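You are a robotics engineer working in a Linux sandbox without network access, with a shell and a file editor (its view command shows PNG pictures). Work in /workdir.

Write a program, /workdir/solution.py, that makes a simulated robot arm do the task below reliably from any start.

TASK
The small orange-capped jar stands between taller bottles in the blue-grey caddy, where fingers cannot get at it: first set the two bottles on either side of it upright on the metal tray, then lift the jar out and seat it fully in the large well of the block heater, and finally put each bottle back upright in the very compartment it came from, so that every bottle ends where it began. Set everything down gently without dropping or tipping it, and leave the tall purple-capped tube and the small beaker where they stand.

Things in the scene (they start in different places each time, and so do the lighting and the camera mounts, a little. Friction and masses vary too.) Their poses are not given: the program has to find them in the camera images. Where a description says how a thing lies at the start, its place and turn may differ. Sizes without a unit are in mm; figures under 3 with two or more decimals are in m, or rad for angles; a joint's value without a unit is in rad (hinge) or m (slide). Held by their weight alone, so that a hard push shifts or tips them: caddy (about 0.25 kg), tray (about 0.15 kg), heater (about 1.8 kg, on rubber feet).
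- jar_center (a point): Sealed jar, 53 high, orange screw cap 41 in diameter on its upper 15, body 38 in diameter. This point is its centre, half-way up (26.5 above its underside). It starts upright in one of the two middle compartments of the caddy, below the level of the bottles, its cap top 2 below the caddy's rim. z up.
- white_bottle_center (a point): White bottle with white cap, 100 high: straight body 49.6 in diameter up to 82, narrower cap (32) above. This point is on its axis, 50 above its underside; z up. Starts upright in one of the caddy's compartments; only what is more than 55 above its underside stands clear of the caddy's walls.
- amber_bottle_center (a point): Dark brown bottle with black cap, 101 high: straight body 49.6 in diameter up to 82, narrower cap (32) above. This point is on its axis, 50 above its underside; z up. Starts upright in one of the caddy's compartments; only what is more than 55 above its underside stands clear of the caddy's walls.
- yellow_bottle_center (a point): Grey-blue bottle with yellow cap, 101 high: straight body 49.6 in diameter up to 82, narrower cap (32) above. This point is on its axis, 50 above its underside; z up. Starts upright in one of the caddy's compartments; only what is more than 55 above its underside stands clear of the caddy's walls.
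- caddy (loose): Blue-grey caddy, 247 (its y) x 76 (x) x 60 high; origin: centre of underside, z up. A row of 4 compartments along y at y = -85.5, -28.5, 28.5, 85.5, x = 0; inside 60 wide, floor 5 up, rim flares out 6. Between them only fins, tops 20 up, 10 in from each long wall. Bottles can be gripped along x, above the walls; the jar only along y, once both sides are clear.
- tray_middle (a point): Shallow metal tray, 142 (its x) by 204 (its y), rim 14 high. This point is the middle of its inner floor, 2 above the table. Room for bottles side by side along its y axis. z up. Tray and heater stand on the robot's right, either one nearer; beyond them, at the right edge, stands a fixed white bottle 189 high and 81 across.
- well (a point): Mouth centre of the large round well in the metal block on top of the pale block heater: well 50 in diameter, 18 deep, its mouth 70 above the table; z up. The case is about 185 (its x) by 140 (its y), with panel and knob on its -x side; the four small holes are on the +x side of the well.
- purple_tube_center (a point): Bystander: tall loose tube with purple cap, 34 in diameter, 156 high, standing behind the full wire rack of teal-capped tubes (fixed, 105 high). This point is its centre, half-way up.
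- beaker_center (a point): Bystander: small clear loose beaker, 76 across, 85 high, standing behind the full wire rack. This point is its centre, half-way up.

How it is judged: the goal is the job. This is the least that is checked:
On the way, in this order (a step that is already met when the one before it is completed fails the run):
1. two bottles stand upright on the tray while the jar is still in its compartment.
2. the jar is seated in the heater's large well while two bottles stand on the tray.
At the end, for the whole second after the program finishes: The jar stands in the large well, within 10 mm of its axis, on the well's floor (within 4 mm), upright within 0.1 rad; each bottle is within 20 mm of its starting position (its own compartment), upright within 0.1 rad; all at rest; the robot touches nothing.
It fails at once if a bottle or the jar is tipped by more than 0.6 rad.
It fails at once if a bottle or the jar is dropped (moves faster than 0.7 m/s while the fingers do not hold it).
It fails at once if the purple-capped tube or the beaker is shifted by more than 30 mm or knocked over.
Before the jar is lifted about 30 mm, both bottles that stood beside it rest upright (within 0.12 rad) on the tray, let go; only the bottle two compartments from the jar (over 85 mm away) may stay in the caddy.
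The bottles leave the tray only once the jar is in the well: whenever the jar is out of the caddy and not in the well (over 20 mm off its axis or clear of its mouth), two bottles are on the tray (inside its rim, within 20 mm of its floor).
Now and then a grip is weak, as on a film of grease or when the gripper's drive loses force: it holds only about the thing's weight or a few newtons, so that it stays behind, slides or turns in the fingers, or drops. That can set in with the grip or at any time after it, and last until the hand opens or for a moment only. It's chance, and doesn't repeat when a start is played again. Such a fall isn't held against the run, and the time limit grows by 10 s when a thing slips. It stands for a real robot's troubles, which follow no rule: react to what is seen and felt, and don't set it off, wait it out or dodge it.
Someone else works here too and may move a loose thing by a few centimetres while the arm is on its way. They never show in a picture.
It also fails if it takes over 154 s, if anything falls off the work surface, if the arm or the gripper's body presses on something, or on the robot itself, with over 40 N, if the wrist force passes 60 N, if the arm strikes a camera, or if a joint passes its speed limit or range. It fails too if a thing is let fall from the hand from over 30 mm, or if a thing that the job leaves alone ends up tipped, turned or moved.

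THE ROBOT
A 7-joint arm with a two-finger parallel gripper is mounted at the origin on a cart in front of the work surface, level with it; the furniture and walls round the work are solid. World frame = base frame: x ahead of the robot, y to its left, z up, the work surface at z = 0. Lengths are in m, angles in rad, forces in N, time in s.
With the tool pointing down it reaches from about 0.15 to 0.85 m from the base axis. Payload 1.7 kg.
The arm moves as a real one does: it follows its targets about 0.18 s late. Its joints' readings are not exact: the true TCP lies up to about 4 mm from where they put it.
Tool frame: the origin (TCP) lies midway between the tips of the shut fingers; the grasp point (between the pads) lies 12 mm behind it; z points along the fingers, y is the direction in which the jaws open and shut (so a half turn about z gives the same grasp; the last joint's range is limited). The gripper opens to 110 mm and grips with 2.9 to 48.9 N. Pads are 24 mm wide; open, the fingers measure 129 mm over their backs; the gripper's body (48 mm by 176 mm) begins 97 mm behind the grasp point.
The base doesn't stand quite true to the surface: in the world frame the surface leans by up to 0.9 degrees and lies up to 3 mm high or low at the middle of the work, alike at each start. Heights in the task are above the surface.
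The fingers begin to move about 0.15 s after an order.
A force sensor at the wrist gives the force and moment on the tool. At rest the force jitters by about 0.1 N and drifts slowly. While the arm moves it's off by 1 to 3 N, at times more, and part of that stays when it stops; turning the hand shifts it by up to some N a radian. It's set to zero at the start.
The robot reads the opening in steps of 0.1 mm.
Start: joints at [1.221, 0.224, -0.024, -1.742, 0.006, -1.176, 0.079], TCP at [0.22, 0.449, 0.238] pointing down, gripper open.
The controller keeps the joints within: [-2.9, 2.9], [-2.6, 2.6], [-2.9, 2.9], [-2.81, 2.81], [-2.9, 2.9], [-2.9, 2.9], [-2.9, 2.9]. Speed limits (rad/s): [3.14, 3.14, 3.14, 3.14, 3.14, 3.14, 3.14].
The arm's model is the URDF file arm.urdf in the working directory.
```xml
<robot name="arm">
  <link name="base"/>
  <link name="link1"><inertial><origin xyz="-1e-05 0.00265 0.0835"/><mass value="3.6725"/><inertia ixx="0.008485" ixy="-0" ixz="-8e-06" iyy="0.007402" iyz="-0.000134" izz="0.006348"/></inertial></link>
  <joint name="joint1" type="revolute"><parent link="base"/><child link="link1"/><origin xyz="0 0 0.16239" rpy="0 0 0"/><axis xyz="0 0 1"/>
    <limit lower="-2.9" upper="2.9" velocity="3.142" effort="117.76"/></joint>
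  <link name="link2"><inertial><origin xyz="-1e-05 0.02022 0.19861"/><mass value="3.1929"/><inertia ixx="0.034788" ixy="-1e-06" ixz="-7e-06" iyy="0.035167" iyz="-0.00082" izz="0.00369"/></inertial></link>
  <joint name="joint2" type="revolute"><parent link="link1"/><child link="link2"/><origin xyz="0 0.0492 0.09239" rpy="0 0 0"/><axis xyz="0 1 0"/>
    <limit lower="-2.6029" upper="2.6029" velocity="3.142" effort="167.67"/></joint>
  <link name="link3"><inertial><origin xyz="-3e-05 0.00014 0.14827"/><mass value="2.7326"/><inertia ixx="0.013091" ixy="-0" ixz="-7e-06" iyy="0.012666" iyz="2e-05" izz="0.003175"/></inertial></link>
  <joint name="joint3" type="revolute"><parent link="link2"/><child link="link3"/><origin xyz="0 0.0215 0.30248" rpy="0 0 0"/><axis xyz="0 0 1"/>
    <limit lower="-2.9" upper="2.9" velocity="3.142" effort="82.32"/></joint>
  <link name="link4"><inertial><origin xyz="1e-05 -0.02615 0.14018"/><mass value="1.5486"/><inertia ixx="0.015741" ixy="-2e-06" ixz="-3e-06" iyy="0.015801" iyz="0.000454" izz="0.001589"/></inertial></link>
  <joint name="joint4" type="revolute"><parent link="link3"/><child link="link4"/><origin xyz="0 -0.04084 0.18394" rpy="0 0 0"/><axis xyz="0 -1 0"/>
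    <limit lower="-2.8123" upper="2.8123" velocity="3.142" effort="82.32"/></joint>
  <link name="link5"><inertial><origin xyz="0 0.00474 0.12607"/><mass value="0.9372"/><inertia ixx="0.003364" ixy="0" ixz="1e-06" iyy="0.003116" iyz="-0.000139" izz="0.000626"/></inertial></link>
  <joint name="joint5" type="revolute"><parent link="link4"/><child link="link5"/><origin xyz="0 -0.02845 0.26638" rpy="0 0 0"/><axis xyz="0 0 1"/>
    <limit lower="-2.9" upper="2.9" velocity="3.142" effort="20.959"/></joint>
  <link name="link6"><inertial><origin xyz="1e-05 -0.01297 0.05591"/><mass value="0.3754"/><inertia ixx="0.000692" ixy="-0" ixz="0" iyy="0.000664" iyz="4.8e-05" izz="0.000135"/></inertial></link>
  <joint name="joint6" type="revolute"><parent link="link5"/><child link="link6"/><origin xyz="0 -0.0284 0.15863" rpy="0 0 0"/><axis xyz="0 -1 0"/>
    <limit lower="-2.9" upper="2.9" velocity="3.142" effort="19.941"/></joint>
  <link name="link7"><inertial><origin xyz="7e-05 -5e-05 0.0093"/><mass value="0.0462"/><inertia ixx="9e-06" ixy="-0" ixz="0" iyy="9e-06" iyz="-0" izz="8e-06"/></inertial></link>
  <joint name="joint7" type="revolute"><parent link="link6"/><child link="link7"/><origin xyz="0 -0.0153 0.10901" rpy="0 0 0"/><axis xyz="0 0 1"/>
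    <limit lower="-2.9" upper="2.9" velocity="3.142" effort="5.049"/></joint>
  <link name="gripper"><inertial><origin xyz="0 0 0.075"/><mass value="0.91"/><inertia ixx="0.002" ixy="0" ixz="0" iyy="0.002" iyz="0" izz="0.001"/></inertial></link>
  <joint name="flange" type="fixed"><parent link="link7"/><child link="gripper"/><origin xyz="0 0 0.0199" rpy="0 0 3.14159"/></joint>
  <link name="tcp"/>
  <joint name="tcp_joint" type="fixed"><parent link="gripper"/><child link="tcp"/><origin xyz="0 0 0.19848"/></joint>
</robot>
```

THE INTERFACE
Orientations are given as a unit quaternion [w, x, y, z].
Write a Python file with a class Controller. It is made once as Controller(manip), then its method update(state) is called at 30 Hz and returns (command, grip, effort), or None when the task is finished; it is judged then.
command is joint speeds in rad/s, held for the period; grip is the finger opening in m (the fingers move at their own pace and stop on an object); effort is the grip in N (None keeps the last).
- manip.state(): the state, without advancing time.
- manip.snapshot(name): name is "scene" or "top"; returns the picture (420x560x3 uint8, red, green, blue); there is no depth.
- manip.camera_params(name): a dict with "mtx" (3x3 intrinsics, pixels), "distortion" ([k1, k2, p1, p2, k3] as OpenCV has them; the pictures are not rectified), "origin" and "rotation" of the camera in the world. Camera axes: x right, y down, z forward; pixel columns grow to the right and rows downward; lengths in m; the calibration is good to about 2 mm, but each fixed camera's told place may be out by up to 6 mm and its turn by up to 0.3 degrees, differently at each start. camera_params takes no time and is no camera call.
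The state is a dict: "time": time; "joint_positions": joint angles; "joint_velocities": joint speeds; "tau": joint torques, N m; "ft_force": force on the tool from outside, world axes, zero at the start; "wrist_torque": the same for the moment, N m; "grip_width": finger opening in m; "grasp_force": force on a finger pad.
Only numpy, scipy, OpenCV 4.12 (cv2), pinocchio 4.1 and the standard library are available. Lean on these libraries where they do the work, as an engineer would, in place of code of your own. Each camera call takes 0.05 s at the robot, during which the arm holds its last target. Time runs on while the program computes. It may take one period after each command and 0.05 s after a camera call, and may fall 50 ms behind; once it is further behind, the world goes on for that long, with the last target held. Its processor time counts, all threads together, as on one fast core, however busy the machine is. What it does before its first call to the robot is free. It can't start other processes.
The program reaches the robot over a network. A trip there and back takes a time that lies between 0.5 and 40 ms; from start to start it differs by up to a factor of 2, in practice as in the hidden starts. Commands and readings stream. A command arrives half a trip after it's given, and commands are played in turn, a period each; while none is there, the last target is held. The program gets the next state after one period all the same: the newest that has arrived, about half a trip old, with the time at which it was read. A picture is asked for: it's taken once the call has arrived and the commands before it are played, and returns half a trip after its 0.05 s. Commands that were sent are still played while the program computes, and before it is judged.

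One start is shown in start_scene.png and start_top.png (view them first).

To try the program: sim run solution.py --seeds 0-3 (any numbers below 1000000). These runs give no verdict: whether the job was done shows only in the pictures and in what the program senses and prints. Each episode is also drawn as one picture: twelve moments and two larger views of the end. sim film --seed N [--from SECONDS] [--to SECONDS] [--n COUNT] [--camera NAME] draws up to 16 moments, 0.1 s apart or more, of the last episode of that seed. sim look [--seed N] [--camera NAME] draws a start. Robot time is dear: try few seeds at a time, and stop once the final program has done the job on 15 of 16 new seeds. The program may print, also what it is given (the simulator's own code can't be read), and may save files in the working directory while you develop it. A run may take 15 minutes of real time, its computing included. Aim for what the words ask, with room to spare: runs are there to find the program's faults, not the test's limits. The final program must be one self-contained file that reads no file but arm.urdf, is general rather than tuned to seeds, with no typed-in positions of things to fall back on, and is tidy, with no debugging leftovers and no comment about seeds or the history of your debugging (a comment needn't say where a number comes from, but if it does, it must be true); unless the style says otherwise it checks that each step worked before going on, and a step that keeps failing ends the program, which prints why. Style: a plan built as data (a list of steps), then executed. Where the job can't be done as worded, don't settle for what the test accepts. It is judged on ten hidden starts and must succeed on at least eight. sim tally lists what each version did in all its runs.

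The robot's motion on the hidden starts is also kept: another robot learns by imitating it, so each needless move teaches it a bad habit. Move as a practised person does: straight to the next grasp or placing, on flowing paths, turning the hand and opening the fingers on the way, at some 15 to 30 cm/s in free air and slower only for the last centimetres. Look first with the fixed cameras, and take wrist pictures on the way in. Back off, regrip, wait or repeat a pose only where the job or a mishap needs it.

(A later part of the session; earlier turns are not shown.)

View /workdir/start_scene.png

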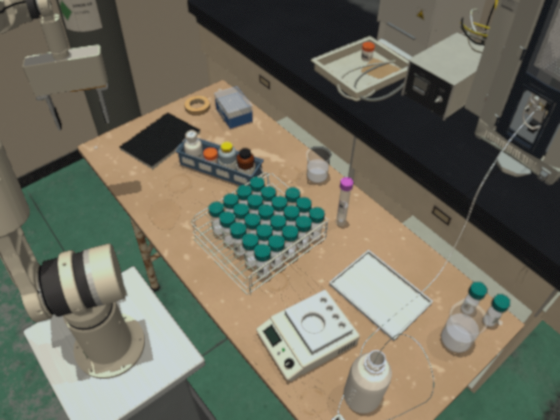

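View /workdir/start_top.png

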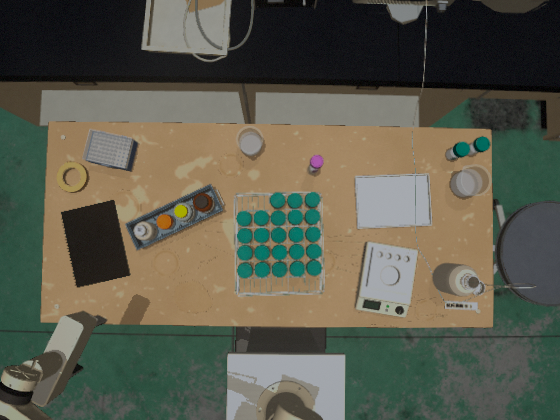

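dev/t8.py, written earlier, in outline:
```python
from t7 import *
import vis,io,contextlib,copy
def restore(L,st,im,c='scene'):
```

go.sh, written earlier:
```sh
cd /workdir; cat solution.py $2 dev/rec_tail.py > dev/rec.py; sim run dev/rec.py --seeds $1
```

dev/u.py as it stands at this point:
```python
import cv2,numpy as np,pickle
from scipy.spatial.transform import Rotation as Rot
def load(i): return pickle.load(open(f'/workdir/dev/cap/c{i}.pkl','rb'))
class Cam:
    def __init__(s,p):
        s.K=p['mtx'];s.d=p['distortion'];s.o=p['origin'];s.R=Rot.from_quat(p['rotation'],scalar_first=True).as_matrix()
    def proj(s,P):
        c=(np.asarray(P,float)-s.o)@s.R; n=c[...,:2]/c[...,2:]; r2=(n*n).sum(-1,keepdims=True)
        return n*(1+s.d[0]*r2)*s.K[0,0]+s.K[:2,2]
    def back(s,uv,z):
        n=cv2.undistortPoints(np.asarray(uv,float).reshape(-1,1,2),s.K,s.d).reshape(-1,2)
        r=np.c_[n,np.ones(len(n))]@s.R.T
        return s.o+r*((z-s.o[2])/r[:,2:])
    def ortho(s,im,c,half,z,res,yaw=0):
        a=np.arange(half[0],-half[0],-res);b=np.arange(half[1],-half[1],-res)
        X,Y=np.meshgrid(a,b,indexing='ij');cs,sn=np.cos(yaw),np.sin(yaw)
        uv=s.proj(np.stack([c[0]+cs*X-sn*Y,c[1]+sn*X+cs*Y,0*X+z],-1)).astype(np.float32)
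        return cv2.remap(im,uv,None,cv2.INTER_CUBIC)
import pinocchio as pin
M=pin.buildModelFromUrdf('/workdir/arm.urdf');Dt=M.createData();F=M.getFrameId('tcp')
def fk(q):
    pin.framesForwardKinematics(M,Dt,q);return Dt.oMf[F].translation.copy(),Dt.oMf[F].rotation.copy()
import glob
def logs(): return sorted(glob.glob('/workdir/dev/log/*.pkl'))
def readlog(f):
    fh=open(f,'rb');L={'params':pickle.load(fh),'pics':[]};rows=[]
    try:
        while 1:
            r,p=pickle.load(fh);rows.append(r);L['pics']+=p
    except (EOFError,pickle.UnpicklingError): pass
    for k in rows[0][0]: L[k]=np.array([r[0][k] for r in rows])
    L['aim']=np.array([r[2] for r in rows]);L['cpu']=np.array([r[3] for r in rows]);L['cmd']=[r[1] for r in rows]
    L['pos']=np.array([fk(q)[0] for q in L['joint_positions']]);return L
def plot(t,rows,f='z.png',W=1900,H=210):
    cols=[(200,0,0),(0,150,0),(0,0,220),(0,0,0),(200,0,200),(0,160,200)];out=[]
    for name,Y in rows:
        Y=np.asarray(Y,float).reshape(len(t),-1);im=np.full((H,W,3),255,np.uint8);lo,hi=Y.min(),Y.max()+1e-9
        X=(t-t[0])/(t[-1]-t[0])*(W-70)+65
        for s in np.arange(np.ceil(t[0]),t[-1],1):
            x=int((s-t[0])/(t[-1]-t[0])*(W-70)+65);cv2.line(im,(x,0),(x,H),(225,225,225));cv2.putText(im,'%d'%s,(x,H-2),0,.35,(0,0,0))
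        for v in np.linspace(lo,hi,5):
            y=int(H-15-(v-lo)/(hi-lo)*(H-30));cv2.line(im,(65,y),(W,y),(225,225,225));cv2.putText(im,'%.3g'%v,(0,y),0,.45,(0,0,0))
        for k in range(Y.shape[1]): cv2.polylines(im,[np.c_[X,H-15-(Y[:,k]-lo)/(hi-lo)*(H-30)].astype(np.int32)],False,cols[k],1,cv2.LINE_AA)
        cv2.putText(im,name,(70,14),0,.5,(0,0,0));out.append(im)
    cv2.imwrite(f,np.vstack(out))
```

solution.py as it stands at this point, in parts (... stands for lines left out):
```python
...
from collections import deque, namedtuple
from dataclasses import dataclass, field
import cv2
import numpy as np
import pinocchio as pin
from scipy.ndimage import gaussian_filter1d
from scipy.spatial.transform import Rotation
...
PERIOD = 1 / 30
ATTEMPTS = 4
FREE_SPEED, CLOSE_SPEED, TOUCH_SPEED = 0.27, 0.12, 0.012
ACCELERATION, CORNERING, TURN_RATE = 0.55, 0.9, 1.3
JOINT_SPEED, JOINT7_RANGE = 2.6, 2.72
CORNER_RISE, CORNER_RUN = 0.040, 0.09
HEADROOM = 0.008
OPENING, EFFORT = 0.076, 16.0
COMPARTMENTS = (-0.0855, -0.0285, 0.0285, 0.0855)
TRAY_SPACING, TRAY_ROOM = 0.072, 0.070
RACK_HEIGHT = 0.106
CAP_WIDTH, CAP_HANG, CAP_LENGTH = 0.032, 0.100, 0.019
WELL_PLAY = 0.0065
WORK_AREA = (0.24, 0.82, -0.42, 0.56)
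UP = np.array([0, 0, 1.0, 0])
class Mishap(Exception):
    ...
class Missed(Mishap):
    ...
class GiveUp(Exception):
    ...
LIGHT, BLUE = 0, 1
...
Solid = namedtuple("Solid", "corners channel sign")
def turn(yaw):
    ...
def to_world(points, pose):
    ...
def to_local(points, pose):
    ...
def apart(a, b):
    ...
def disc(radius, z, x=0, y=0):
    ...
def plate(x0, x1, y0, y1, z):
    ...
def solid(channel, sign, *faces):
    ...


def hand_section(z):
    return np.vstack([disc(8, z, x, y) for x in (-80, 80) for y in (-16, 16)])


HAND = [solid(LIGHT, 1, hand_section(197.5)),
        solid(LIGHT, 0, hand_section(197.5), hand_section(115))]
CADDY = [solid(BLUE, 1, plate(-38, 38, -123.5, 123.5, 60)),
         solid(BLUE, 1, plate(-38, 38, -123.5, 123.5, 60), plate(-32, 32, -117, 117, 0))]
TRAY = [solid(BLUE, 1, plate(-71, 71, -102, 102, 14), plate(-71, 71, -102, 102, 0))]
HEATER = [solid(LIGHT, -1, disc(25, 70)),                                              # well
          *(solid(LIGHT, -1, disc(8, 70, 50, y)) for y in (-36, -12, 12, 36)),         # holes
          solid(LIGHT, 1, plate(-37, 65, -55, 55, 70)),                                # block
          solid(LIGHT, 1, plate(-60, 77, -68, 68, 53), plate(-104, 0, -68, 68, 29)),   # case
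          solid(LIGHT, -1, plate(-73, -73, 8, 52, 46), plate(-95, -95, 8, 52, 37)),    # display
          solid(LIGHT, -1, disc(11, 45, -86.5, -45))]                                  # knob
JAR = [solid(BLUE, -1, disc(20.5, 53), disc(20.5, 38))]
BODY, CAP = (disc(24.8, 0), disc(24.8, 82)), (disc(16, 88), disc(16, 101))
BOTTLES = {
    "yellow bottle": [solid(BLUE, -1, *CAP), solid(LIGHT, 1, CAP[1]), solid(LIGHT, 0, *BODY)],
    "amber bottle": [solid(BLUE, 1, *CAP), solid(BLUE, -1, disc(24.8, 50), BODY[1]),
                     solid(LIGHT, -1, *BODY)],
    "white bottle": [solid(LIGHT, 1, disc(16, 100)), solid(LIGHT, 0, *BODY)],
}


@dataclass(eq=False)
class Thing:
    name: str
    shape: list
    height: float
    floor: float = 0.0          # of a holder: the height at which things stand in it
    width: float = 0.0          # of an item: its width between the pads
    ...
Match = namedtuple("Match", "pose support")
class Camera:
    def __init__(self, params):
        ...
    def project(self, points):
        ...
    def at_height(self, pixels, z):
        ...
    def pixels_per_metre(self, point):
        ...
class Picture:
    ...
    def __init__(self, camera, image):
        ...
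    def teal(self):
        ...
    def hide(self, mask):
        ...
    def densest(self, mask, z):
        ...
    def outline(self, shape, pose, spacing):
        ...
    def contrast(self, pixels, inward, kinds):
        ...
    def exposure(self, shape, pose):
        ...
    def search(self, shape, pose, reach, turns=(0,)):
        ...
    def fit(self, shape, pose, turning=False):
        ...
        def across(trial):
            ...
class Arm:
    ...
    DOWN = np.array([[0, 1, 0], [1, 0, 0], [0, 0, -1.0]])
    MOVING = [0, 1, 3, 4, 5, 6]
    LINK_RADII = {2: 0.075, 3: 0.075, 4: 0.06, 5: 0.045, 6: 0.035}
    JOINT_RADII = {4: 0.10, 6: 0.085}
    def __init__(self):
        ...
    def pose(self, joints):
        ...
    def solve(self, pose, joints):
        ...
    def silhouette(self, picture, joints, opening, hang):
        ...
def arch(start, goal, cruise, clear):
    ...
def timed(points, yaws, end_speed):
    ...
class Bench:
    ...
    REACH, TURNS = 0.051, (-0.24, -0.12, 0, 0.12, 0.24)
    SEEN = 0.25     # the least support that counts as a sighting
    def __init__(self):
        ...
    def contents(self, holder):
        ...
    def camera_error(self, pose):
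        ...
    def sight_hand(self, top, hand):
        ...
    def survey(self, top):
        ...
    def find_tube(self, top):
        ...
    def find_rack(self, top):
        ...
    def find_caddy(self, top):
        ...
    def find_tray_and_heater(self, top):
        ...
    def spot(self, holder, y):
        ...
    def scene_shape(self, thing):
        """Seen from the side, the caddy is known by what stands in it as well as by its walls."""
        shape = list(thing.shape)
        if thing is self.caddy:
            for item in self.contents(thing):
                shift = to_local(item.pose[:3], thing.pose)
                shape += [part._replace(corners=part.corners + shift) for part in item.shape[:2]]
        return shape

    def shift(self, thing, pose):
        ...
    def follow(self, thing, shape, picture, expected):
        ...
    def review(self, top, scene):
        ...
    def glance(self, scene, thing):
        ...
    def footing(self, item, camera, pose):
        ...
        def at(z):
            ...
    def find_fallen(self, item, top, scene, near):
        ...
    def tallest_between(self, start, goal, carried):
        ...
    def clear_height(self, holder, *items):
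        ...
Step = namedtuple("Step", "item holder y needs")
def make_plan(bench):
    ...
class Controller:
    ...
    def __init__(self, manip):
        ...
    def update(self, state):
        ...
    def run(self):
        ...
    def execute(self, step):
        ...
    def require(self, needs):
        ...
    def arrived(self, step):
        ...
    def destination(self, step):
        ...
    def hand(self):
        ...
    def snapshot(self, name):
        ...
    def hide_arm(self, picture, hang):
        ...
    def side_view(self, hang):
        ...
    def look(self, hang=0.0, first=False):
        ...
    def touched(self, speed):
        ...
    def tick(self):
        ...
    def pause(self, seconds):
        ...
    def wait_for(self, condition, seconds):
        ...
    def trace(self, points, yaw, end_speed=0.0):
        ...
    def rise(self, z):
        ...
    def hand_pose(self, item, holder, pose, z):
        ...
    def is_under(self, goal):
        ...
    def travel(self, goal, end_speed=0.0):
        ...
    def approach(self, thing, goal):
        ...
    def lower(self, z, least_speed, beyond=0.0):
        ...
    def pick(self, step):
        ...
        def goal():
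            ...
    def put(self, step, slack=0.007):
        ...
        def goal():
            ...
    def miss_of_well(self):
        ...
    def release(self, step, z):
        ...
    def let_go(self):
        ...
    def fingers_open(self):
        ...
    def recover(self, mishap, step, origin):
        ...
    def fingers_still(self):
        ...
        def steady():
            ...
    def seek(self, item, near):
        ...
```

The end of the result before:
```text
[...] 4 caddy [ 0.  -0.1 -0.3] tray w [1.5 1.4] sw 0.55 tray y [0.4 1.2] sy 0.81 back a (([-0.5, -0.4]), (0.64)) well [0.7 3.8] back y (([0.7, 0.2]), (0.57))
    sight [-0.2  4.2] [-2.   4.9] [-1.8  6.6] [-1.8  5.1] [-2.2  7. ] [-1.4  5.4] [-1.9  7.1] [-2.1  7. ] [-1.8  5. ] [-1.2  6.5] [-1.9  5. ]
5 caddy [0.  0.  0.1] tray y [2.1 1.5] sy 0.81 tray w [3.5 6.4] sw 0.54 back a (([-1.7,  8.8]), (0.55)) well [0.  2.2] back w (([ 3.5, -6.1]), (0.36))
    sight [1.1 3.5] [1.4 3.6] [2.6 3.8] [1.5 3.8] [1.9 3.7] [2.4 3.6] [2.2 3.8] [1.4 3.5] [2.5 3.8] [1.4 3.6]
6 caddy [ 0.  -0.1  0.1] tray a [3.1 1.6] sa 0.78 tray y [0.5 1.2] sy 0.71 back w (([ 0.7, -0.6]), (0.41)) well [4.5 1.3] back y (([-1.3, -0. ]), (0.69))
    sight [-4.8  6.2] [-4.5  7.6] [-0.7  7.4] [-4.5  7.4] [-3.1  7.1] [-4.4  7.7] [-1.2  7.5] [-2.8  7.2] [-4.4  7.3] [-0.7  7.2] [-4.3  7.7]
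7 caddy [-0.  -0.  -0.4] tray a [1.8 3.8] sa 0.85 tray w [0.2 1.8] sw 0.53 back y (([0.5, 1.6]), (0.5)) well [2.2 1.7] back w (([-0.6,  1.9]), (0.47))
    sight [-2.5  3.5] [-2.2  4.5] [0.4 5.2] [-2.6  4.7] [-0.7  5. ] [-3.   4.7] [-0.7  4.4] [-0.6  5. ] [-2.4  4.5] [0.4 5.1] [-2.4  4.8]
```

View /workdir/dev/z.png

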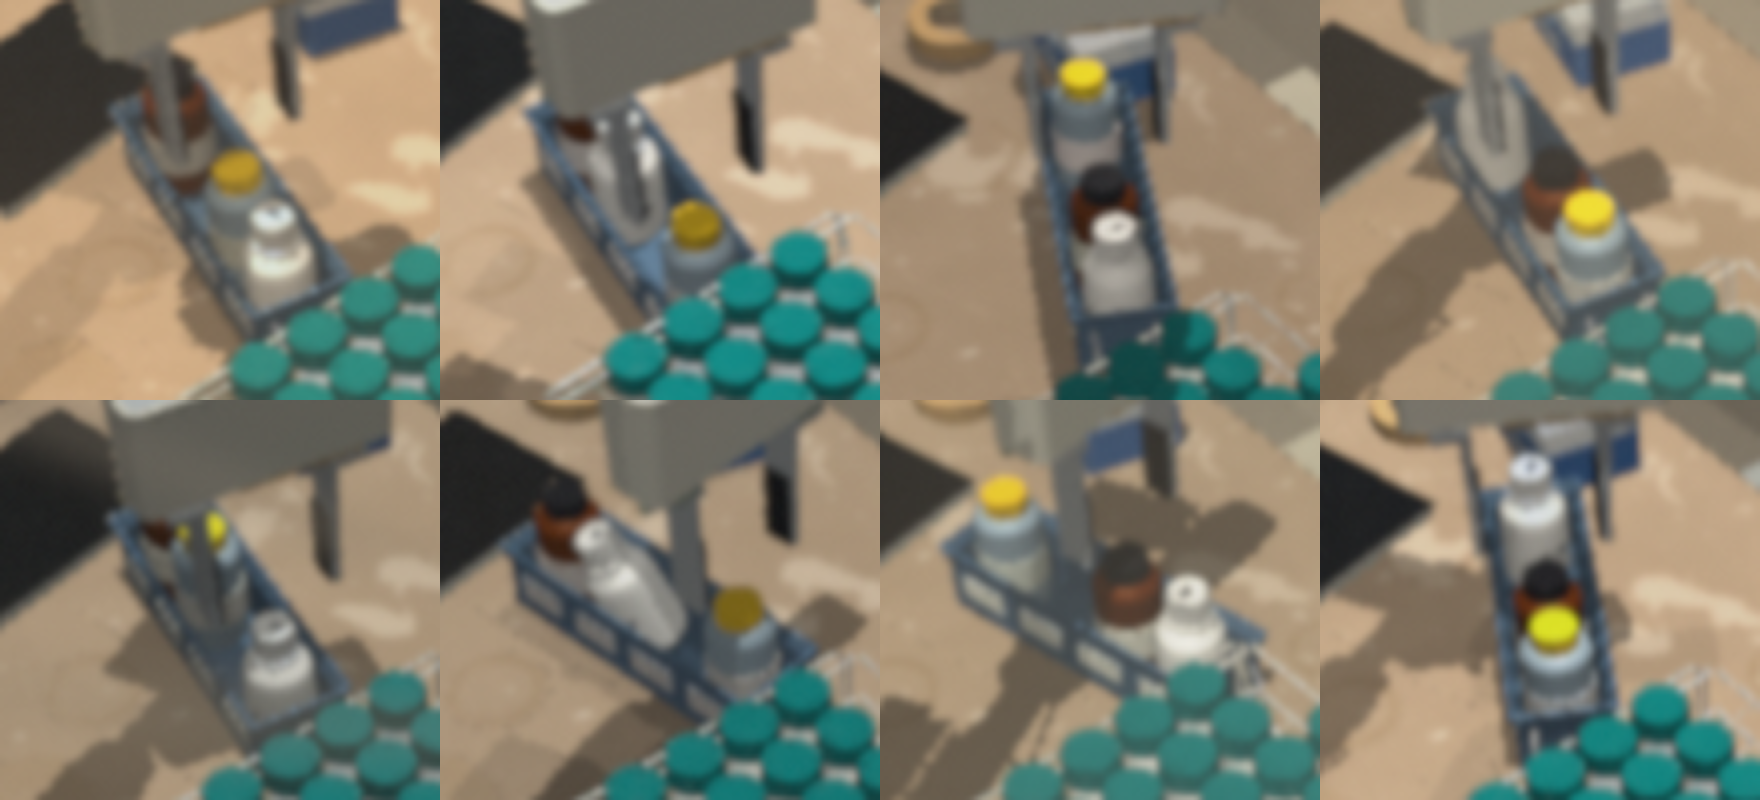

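```bash
cd /workdir/dev; cat > t10.py <<'E'
from t8 import *
ims=[]
for fi in (0,2,6,4):
    L=readlog(logs()[fi]);P=[p for p in L['pics'] if p[0]=='top']
    for k in (1,2,6):
        c,i,st,im=P[k];C,b,T=restore(L,st,im,'top');top=C.snapshot('top');h=C.hand();m=top.search(HAND,h+b.camera_error(h),.006)
        ims.append(show(top,im,[(HAND,m.pose)],(96,96),5))
    c,i,st,im=P[5];C,b,T=restore(L,st,im,'top');top=C.snapshot('top')
    ims.append(show(top,im,[(t.shape,top.search(t.shape,t.pose,.006).pose) for t in b.contents(b.tray)],(60,60),8))
vis.montage(ims,4,'dev/z.png')
E
OMP_NUM_THREADS=1 python3 t10.py
```

View /workdir/dev/z.png

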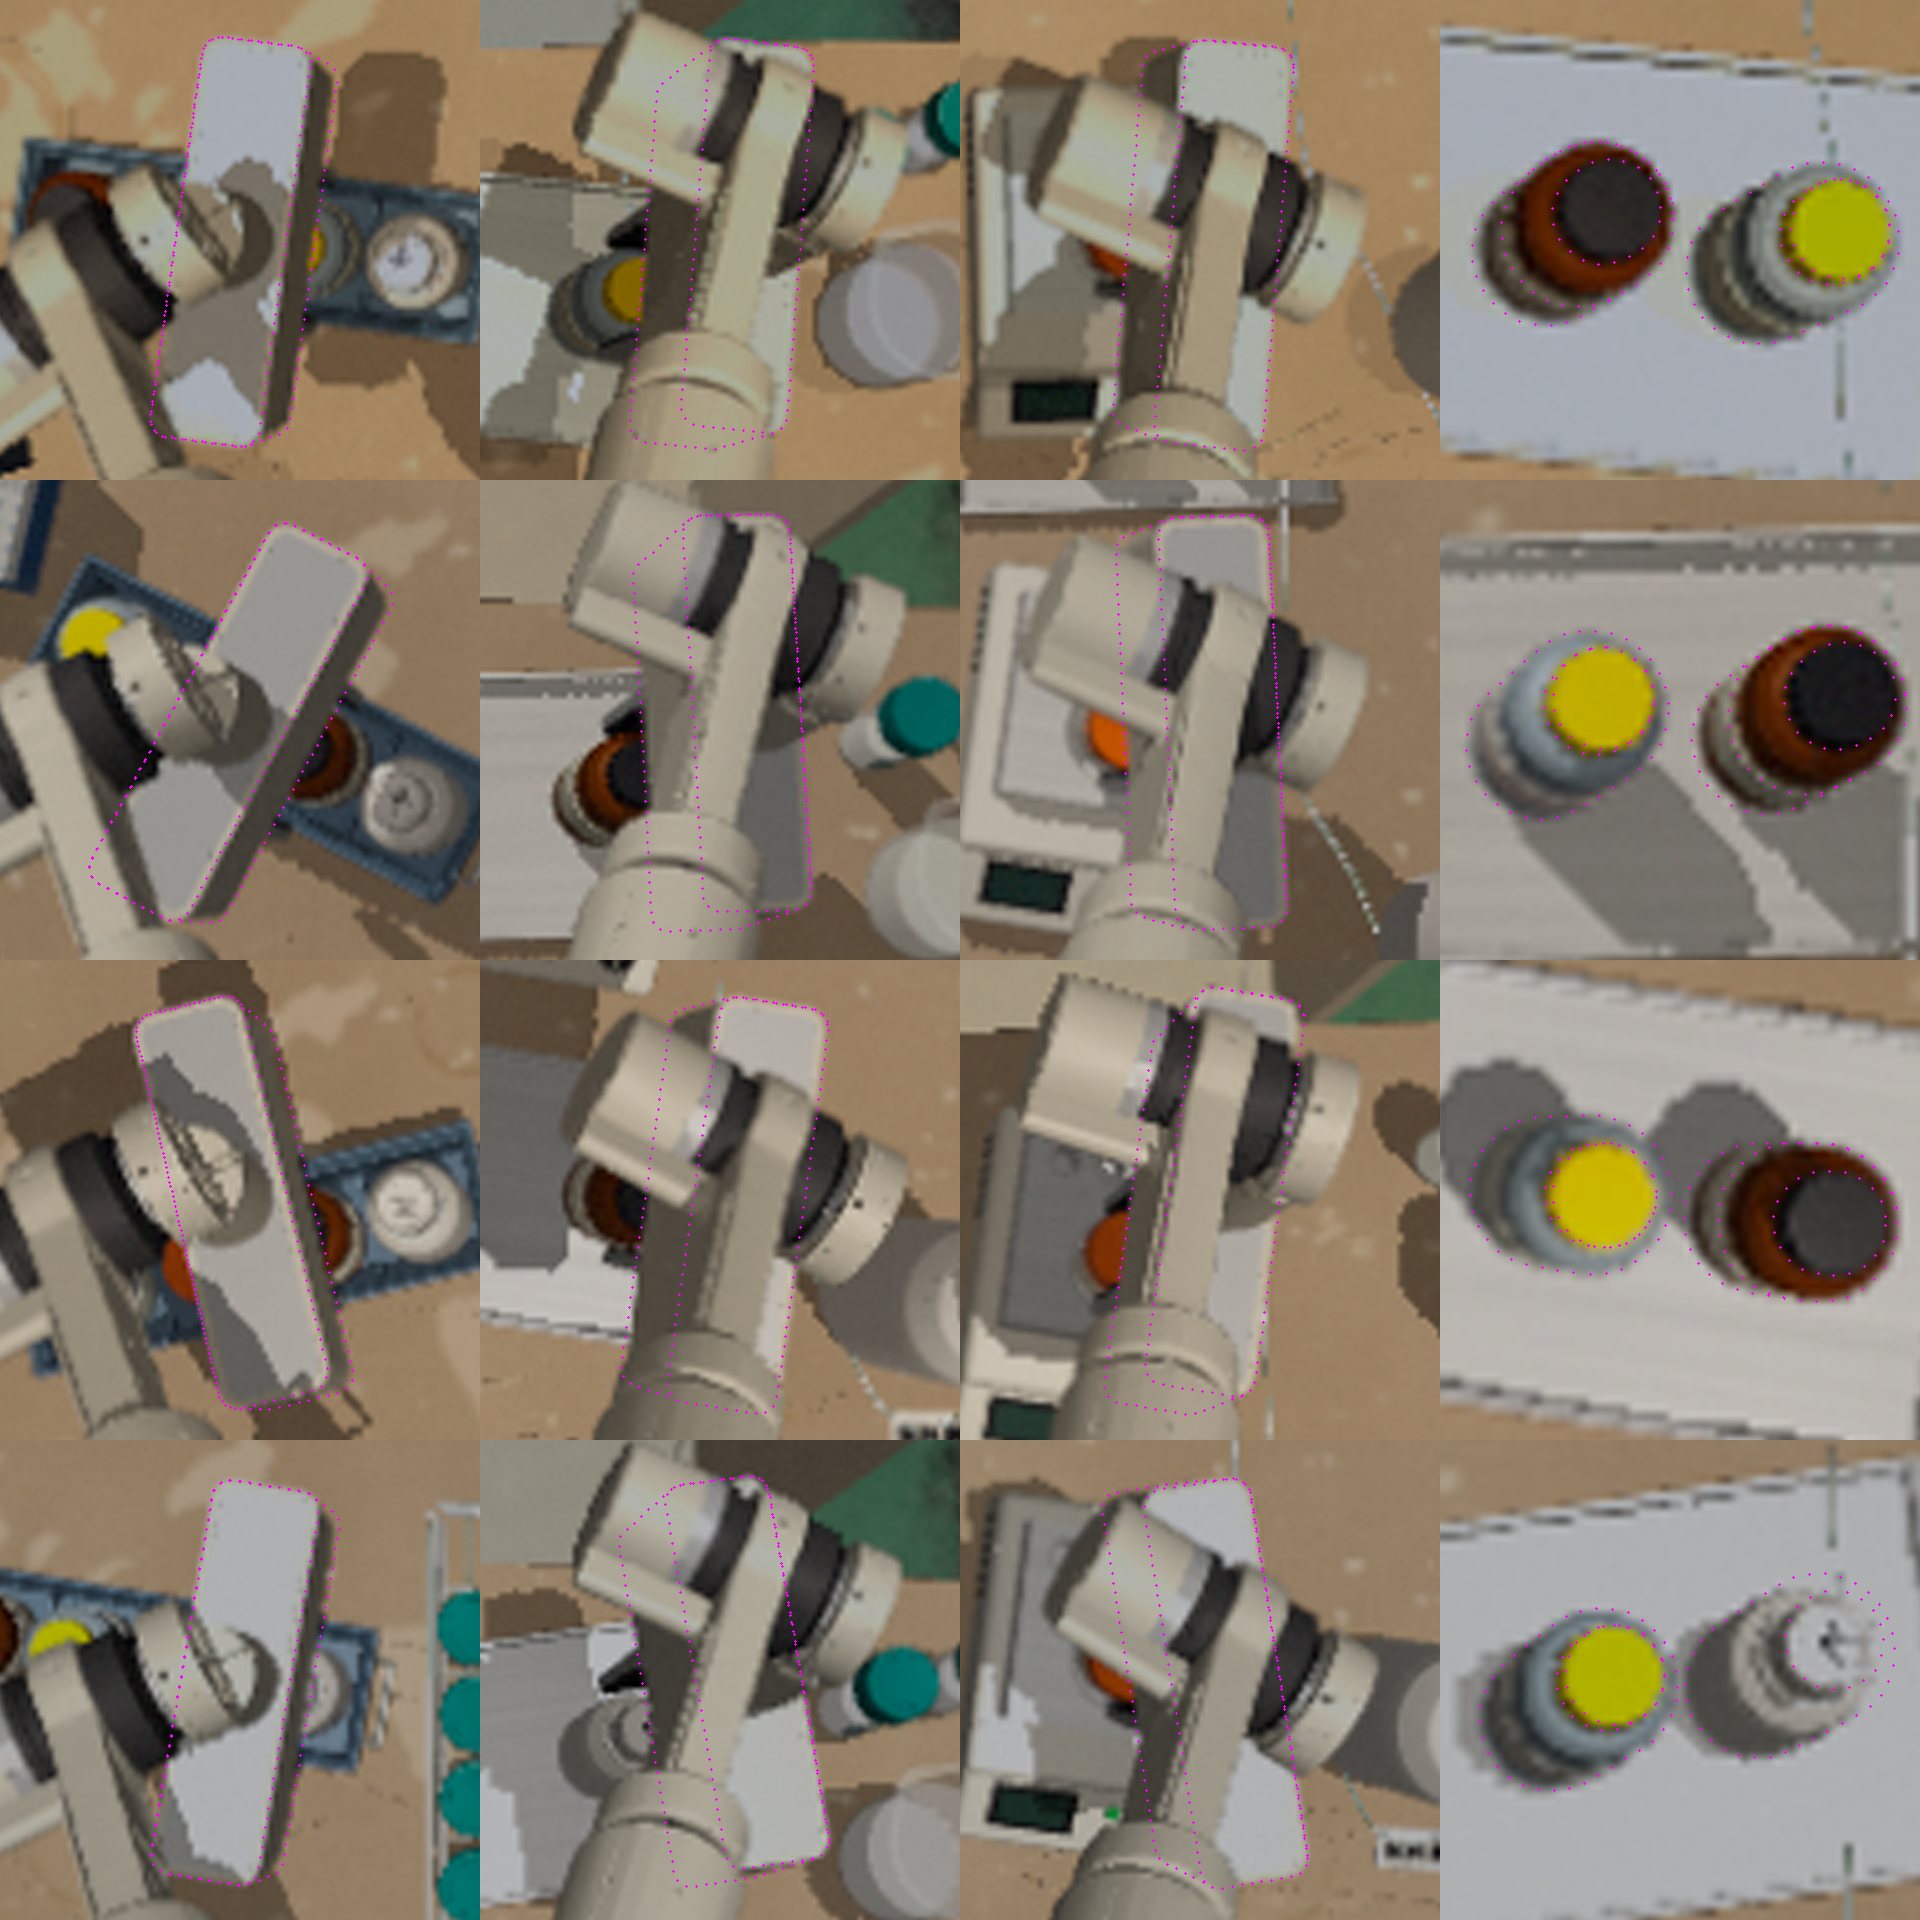

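```bash
cd /workdir; mkdir -p dev/set2; mv dev/log/* dev/set2/; cat > dev/probe.py <<'E'

def _run(self):
    self.look(first=True); self.opening = 0.0
    for x, y in ((.30, .30), (.74, .22), (.30,-.11), (.52,-.375)):
        yield from self.travel(np.array([x, y, .03, 0.]), .05)
        z = yield from self.lower(.006, .008, .018)
        yield from self.pause(.3)
        self.look()
        print('touch', x, y, z, self.bench.sightings[-1][1][:2] * 1e3)
    yield from self.rise(.03)
Controller.run = _run
E
python3 - <<'E'
import sys;sys.path.insert(0,'/workdir/dev')
from u import *
for i in (0,2,4,5,9,12,14):
    d=load(i);cam=Cam(d['top_p']);im=d['top'][0].copy()
    for p in ((.30, .30), (.74, .22), (.30,-.11), (.52,-.375)): cv2.circle(im,tuple(cam.proj([*p,0]).astype(int)),8,(255,0,0))
    cv2.imwrite('/workdir/dev/q%d.png'%i,im[100:340,30:520,::-1])
cv2.imwrite('/workdir/dev/z.png',np.vstack([np.hstack([cv2.imread('/workdir/dev/q%d.png'%i) for i in r]) for r in ((0,2,4),(5,12,14))]))
E
rm dev/q*.png
```

View /workdir/dev/z.png

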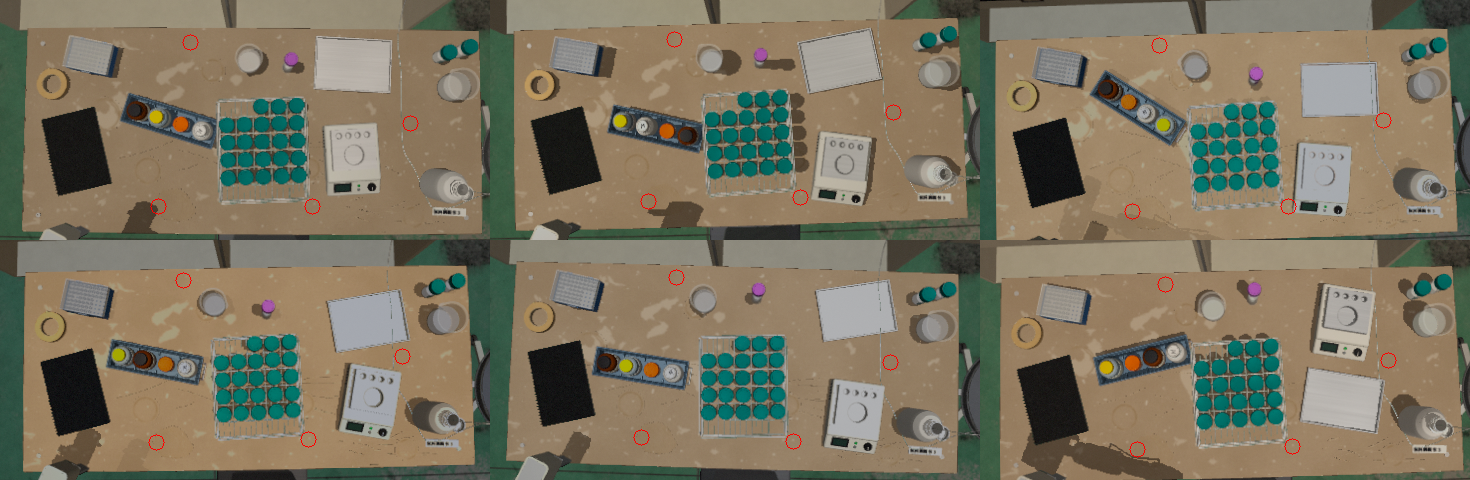

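```bash
cd /workdir; cat > dev/probe.py <<'E'

def _run(self):
    self.look(first=True); self.opening = 0.0; b = self.bench
    for x, y, f in ((.31, .30, 0), (.72, .22, 0), (*b.tray.pose[:2], .002), (*b.heater.pose[:2], .052)):
        p = np.array([x, y, f + .03, 0.])
        yield from self.travel(p - b.camera_error(p), .05)
        z = yield from self.lower(f + .005, .008, .017)
        yield from self.pause(.3)
        self.look()
        print('touch %.3f %.3f %.1f' % (x, y, (z - f) * 1e3), (b.sightings[-1][1][:2] * 1e3).round(1))
Controller.run = _run
E
sh dev/go.sh 0,5,12,14 dev/probe.py; mkdir -p dev/set3; mv dev/log/* dev/set3
```

```text
seed 0: ran (21.91 s, 0.61 s of it while the program computed)
  peaks (forces smoothed over 0.04 s; joint_speed as a share of its limit): {'wrist_N': 14.97, 'joint_speed': 0.41}
  printed:
    log /workdir/dev/log/1799221168_2609.pkl
    touch 0.310 0.300 -1.7 [2.  2.4]
    touch 0.720 0.220 1.8 [6.9 1.8]
    touch 0.680 -0.218 2.9 [2.6 3. ]
    touch 0.440 -0.206 -0.4 [2.6 2.4]
seed 5: ran (22.14 s, 0.68 s of it while the program computed)
  peaks (forces smoothed over 0.04 s; joint_speed as a share of its limit): {'wrist_N': 15.15, 'joint_speed': 0.41}
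  printed:
    log /workdir/dev/log/1799221168_2608.pkl
    touch 0.310 0.300 -1.6 [-1.3  0.4]
    touch 0.720 0.220 1.8 [-3.3  0.9]
    touch 0.620 -0.283 2.7 [-2.7  3.1]
    touch 0.413 -0.273 -0.4 [-2.1  3.5]
seed 12: ran (22.32 s, 0.63 s of it while the program computed)
  peaks (forces smoothed over 0.04 s; joint_speed as a share of its limit): {'wrist_N': 15.32, 'joint_speed': 0.41}
  printed:
    log /workdir/dev/log/1799221167_2610.pkl
    touch 0.310 0.300 -1.6 [-1.1  4.4]
    touch 0.720 0.220 1.8 [-1.3  5.1]
    touch 0.662 -0.276 3.1 [-1.3  5.1]
    touch 0.387 -0.267 -0.6 [-1.8  7.1]
seed 14: ran (22.47 s, 0.76 s of it while the program computed)
  peaks (forces smoothed over 0.04 s; joint_speed as a share of its limit): {'wrist_N': 15.58, 'joint_speed': 0.41}
  printed:
    log /workdir/dev/log/1799221167_2612.pkl
    touch 0.310 0.300 -1.6 [-4.7  5.8]
    touch 0.720 0.220 1.8 [-4.3  9. ]
    touch 0.418 -0.243 1.0 [-1.5  8.2]
    touch 0.635 -0.251 1.2 [-0.7  8.1]
seed 0 drawn, picture: /workdir/pics/film_46_0.png
seed 5 drawn, picture: /workdir/pics/film_46_5.png
seed 12 drawn, picture: /workdir/pics/film_46_12.png
seed 14 drawn, picture: /workdir/pics/film_46_14.png
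4 run
```

```bash
cd /workdir/dev; cat > t11.py <<'E'
from t8 import *
import glob
np.set_printoptions(precision=2)
H=[];B={n:[] for n in BOTTLES};J=[]
for f in sorted(glob.glob('dev/set2/*.pkl')+glob.glob('dev/set3/*.pkl')):
    L=readlog(f);P=L['pics']
    for k,(c,i,st,im) in enumerate(P):
        if c!='top' or st['bench']['caddy'][0] is None: continue
        C,b,T=restore(L,st,im,'top');top=C.snapshot('top');h=C.hand();H.append([top,top.search(HAND,h+b.camera_error(h),.006).pose])
        top=C.hide_arm(C.snapshot('top'),.063);C.manip.im['scene']=P[k-1][3];sc=C.side_view(.063)
        for it in b.contents(b.tray):
            if top.exposure(it.shape,it.pose)>.95 and len(b.contents(b.tray))==2:
                B[it.name]+= [[top,top.search(it.shape,it.pose,.006).pose],[sc,sc.search(it.shape,it.pose+b.tray.scene_offset,.009).pose]]
def score(s,D):
    t=0
    for pic,p in D:
        pts,inw,k=pic.outline(s,p,1.);t+=np.nanmean(np.tanh(pic.contrast(pic.camera.project(to_world(pts,p))[:,None],inw,k)/.5))
    return t/len(D)
def tune(make,P,D,n=4):
    g=lambda P:make(type('o',(),P));print(len(D),score(g(P),D))
    for it in range(n):
        for d in D: d[1]=d[0].fit(g(P),d[1]).pose
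        for k in P:
            st=(.5 if k[0]=='r' else 2)*(1 if it<2 else .5)
            P[k]+=st*max((0,-2,-1,1,2),key=lambda j:score(g({**P,k:P[k]+j*st}),D))
    print(P,score(g(P),D),[round(score([s],D),2) for s in g(P)])
def hs(g,z): return np.vstack([disc(g.rc,z,x*(g.rl-g.rc),y*(g.rw-g.rc)) for x in (-1,1) for y in (-1,1)])
tune(lambda g:[solid(LIGHT,1,hs(g,197.5)),solid(LIGHT,0,hs(g,197.5),hs(g,g.zb))],dict(rl=88,rw=24,rc=8,zb=115),H[::2])
body=lambda g:(disc(g.r0,g.z0),disc(24.8,10),disc(24.8,g.z1))
tune(lambda g:[solid(BLUE,-1,disc(g.r,g.zc),disc(g.r,101)),solid(LIGHT,1,disc(g.r,101)),solid(LIGHT,-1,*body(g))],dict(r=16,zc=88,r0=24,z0=0,z1=80),B['yellow bottle'])
tune(lambda g:[solid(BLUE,1,disc(g.r,g.zc),disc(g.r,101)),solid(BLUE,-1,disc(24.8,g.zl),disc(24.8,g.z1)),solid(LIGHT,-1,*body(g),disc(g.r,101))],dict(r=16,zc=88,r0=24,z0=0,z1=80,zl=50),B['amber bottle'])
tune(lambda g:[solid(LIGHT,1,disc(g.r,100)),solid(LIGHT,-1,*body(g)),solid(LIGHT,1,disc(g.rs,g.zs)),solid(LIGHT,-1,disc(g.r,100),disc(g.r,g.zc)),solid(LIGHT,-1,disc(g.rm,100))],dict(r=15,zc=86,r0=24,z0=0,z1=76,rs=23,zs=76,rm=4),B['white bottle'])
E
OMP_NUM_THREADS=1 python3 t11.py
```

```text
52 0.30815822
{'rl': 87.75, 'rw': 24.25, 'rc': 10.25, 'zb': 124.0} 0.322554 [np.float32(0.32), np.float32(0.32)]
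20 0.506777
{'r': 15.25, 'zc': 88.0, 'r0': 23.5, 'z0': 0.0, 'z1': 77.0} 0.5236727 [np.float32(0.88), np.float32(0.22), np.float32(0.48)]
16 0.51523936
{'r': 14.75, 'zc': 85.0, 'r0': 24.25, 'z0': 4.0, 'z1': 75.0, 'zl': 61.0} 0.58486795 [np.float32(0.47), np.float32(0.48), np.float32(0.71)]
14 0.14276268
{'r': 14.25, 'zc': 80.0, 'r0': 22.75, 'z0': 0.0, 'z1': 64.0, 'rs': 21.75, 'zs': 64.0, 'rm': 4.0} 0.27005747 [np.float32(0.36), np.float32(0.38), np.float32(0.19), np.float32(0.06), np.float32(0.39)]
```

```bash
cd /workdir; python3 - <<'E'
s=open('solution.py').read()
def rep(a,b):
    global s
    assert s.count(a)==1,(s.count(a),a); s=s.replace(a,b)
def block(a,b,new):
    global s
    i=s.index(a);j=s.index(b,i) if b else len(s); s=s[:i]+new+s[j:]
rep("disc(8, z, x, y) for x in (-80, 80) for y in (-16, 16)","disc(10, z, x, y) for x in (-78, 78) for y in (-14, 14)")
rep("hand_section(115)","hand_section(123)")
s=s.replace("197.5","198.5")
block("BODY, CAP =","@dataclass",'''BODY = (disc(24, 0), disc(24.8, 10), disc(24.8, 76))
BOTTLES = {     # the parts that show above the caddy's walls come first, the body last
    "yellow bottle": [solid(BLUE, -1, disc(15.3, 88), disc(15.3, 101)), solid(LIGHT, -1, *BODY)],
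    "amber bottle": [solid(BLUE, 1, disc(15, 85), disc(15, 101)),
                     solid(BLUE, -1, disc(24.8, 60), disc(24.8, 76)),
                     solid(LIGHT, -1, *BODY, disc(15, 101))],
    "white bottle": [solid(LIGHT, 1, disc(14.3, 100)), solid(LIGHT, -1, disc(4, 100)),
                     solid(LIGHT, -1, *BODY[:2], disc(24.8, 65))],
}


''')
rep("for part in item.shape[:2]]","for part in item.shape[:-1] or item.shape]")
rep("JAR = [solid(BLUE, -1, disc(20.5, 53), disc(20.5, 38))]","JAR = [solid(BLUE, -1, disc(20.3, 53), disc(20.3, 40))]")
open('solution.py','w').write(s)
E
cd dev; cat > t12.py <<'E'
from t8 import *
import glob,pickle
OUT=[]
for f in sorted(glob.glob('dev/set2/*.pkl')+glob.glob('dev/log/*.pkl')):
    L=readlog(f);P=[p for p in L['pics'] if p[0]=='top'];S=[];rel={};ev=[];cad=None
    for k,(c,i,st,im) in enumerate(P):
        C,b,T=restore(L,st,im,'top');top=C.snapshot('top');h=C.hand()
        m=top.search(HAND,h+b.camera_error(h),.006 if k else .021)
        def info(pic,sh,p):
            pts,inw,kk=pic.outline(sh,p,2);px=pic.camera.project(to_world(pts,p));off=np.arange(-1.5,1.6,.25)
            c=np.nan_to_num(pic.contrast(px[:,None]+off[:,None]*inw[:,None],inw,kk));w=(abs(off[c.argmax(1)])<.8)*np.tanh(c.max(1)/.15).clip(0)
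            n=inw[:,::-1];return n.T@(n*w[:,None])
        S.append((h,(m.pose-h)[:2],m.support,info(top,HAND,m.pose)))
        if k==0: continue
        if 'release' in st['stack']:
            it=min(b.items,key=lambda t:apart(t.pose,h));rel.setdefault(it.name,(k,h))
        top=C.hide_arm(top,.063)
        for it in b.items:
            if it.name in rel and it.holder in(b.tray,b.heater) and top.exposure(it.shape,it.pose)>.95 and it.name not in [e[0] for e in ev]:
                ev.append((it.name,*rel[it.name],top.search(it.shape,it.pose,.009).pose,k))
    OUT.append((S,ev))
pickle.dump(OUT,open('dev/cal.pkl','wb'))
for S,ev in OUT:
    print(*[(s[1]*1e3) for s in S[:7]]);print('     ',*[np.diag(s[3]).round() for s in S[:7]])
    print('   true',*['%s@%d %s'%(n[0],k,(p-h)[:2]*1e3) for n,k,h,p,_ in ev], 'x=',*['%.2f'%e[2][0] for e in ev])
E
OMP_NUM_THREADS=1 python3 t12.py
```

```text
[-1.3 -1.1] [-2.4 -0.5] [-0.9  0. ] [-2.5 -0.7] [-1.9 -0. ] [-2.1 -0.9] [-1.4 -0.3]
      [37. 99.] [ 36. 101.] [21. 62.] [ 41. 120.] [21. 62.] [112.  28.] [30. 68.]
   true y@2 [-1.3  2.3] a@4 [-2.   2.9] j@6 [-1.8  2. ] x= 0.63 0.64 0.42
[6.7 2.9] [5.3 4. ] [6.2 5.6] [5.3 3.8] [5.6 5.3] [5.6 3.8] [5.7 4.5]
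      [ 48. 101.] [ 32. 100.] [22. 69.] [ 32. 111.] [32. 60.] [116.  29.] [24. 69.]
   true y@2 [6.  6.4] w@4 [6.  7.5] j@6 [5.3 7.9] x= 0.32 0.34 0.61
[-7.9 -1.4] [-9.5  0.1] [-7.6  3.6] [-9.7 -0.5] [-8.1  1.9] [-9.6 -0.3] [-6.9  1.6]
      [ 43. 105.] [47. 88.] [21. 35.] [50. 83.] [20. 44.] [103.  47.] [37. 60.]
   true a@2 [-8.1  4.4] y@4 [-8.3  4.2] j@6 [-7.6  1.5] x= 0.67 0.66 0.47
[-0.2  1.4] [-1.6  2.9] [-0.3  4.9] [-1.7  2.3] [-0.7  4.7] [-1.6  2.6] [-1.5  5.1]
      [44. 98.] [ 36. 115.] [32. 74.] [ 32. 100.] [30. 71.] [119.  25.] [25. 53.]
   true a@2 [-0.5  6.3] w@4 [-1.1  6.7] j@6 [-1.6  6.5] x= 0.41 0.40 0.65
[0.  3.5] [-2.   4.7] [-2.1  7.1] [-1.6  4.8] [-2.4  7.1] [-1.4  5.2] [-1.8  7.5]
      [ 57. 101.] [ 36. 107.] [23. 60.] [ 28. 104.] [27. 42.] [112.  30.] [34. 61.]
   true w@2 [-2.   8.2] y@4 [-2.   8.2] j@6 [-1.   9.4] x= 0.67 0.66 0.39
[1.3 3. ] [1.4 3.5] [2.6 4.3] [1.5 3.5] [2.1 3.8] [ 0.6 10.6] [2.3 3.7]
      [41. 87.] [41. 93.] [37. 61.] [29. 92.] [36. 50.] [65. 21.] [33. 67.]
   true y@2 [2.8 5.9] w@4 [2.9 6.7] j@6 [2.5 5.9] x= 0.43 0.41 0.64
[-4.4  5.4] [-4.5  7.5] [-0.6  7.8] [-4.6  7. ] [-2.4  7.5] [-4.4  7.3] [-1.4  8.1]
      [35. 90.] [ 36. 100.] [25. 66.] [34. 82.] [17. 74.] [76. 20.] [23. 67.]
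   true a@2 [-1.2  7.7] y@4 [-1.7  9.2] j@6 [-1.1 11.5] x= 0.42 0.43 0.64
[-2.5  3. ] [-2.7  4.2] [-0.1  5.6] [-2.8  4.1] [-0.9  5.8] [-3.1  4.2] [-0.4  4.6]
      [55. 98.] [43. 76.] [24. 56.] [46. 84.] [29. 39.] [98. 54.] [27. 56.]
   true a@2 [-0.8  7.6] w@4 [-1.7  8.2] j@6 [0.2 6.2] x= 0.66 0.64 0.37
```

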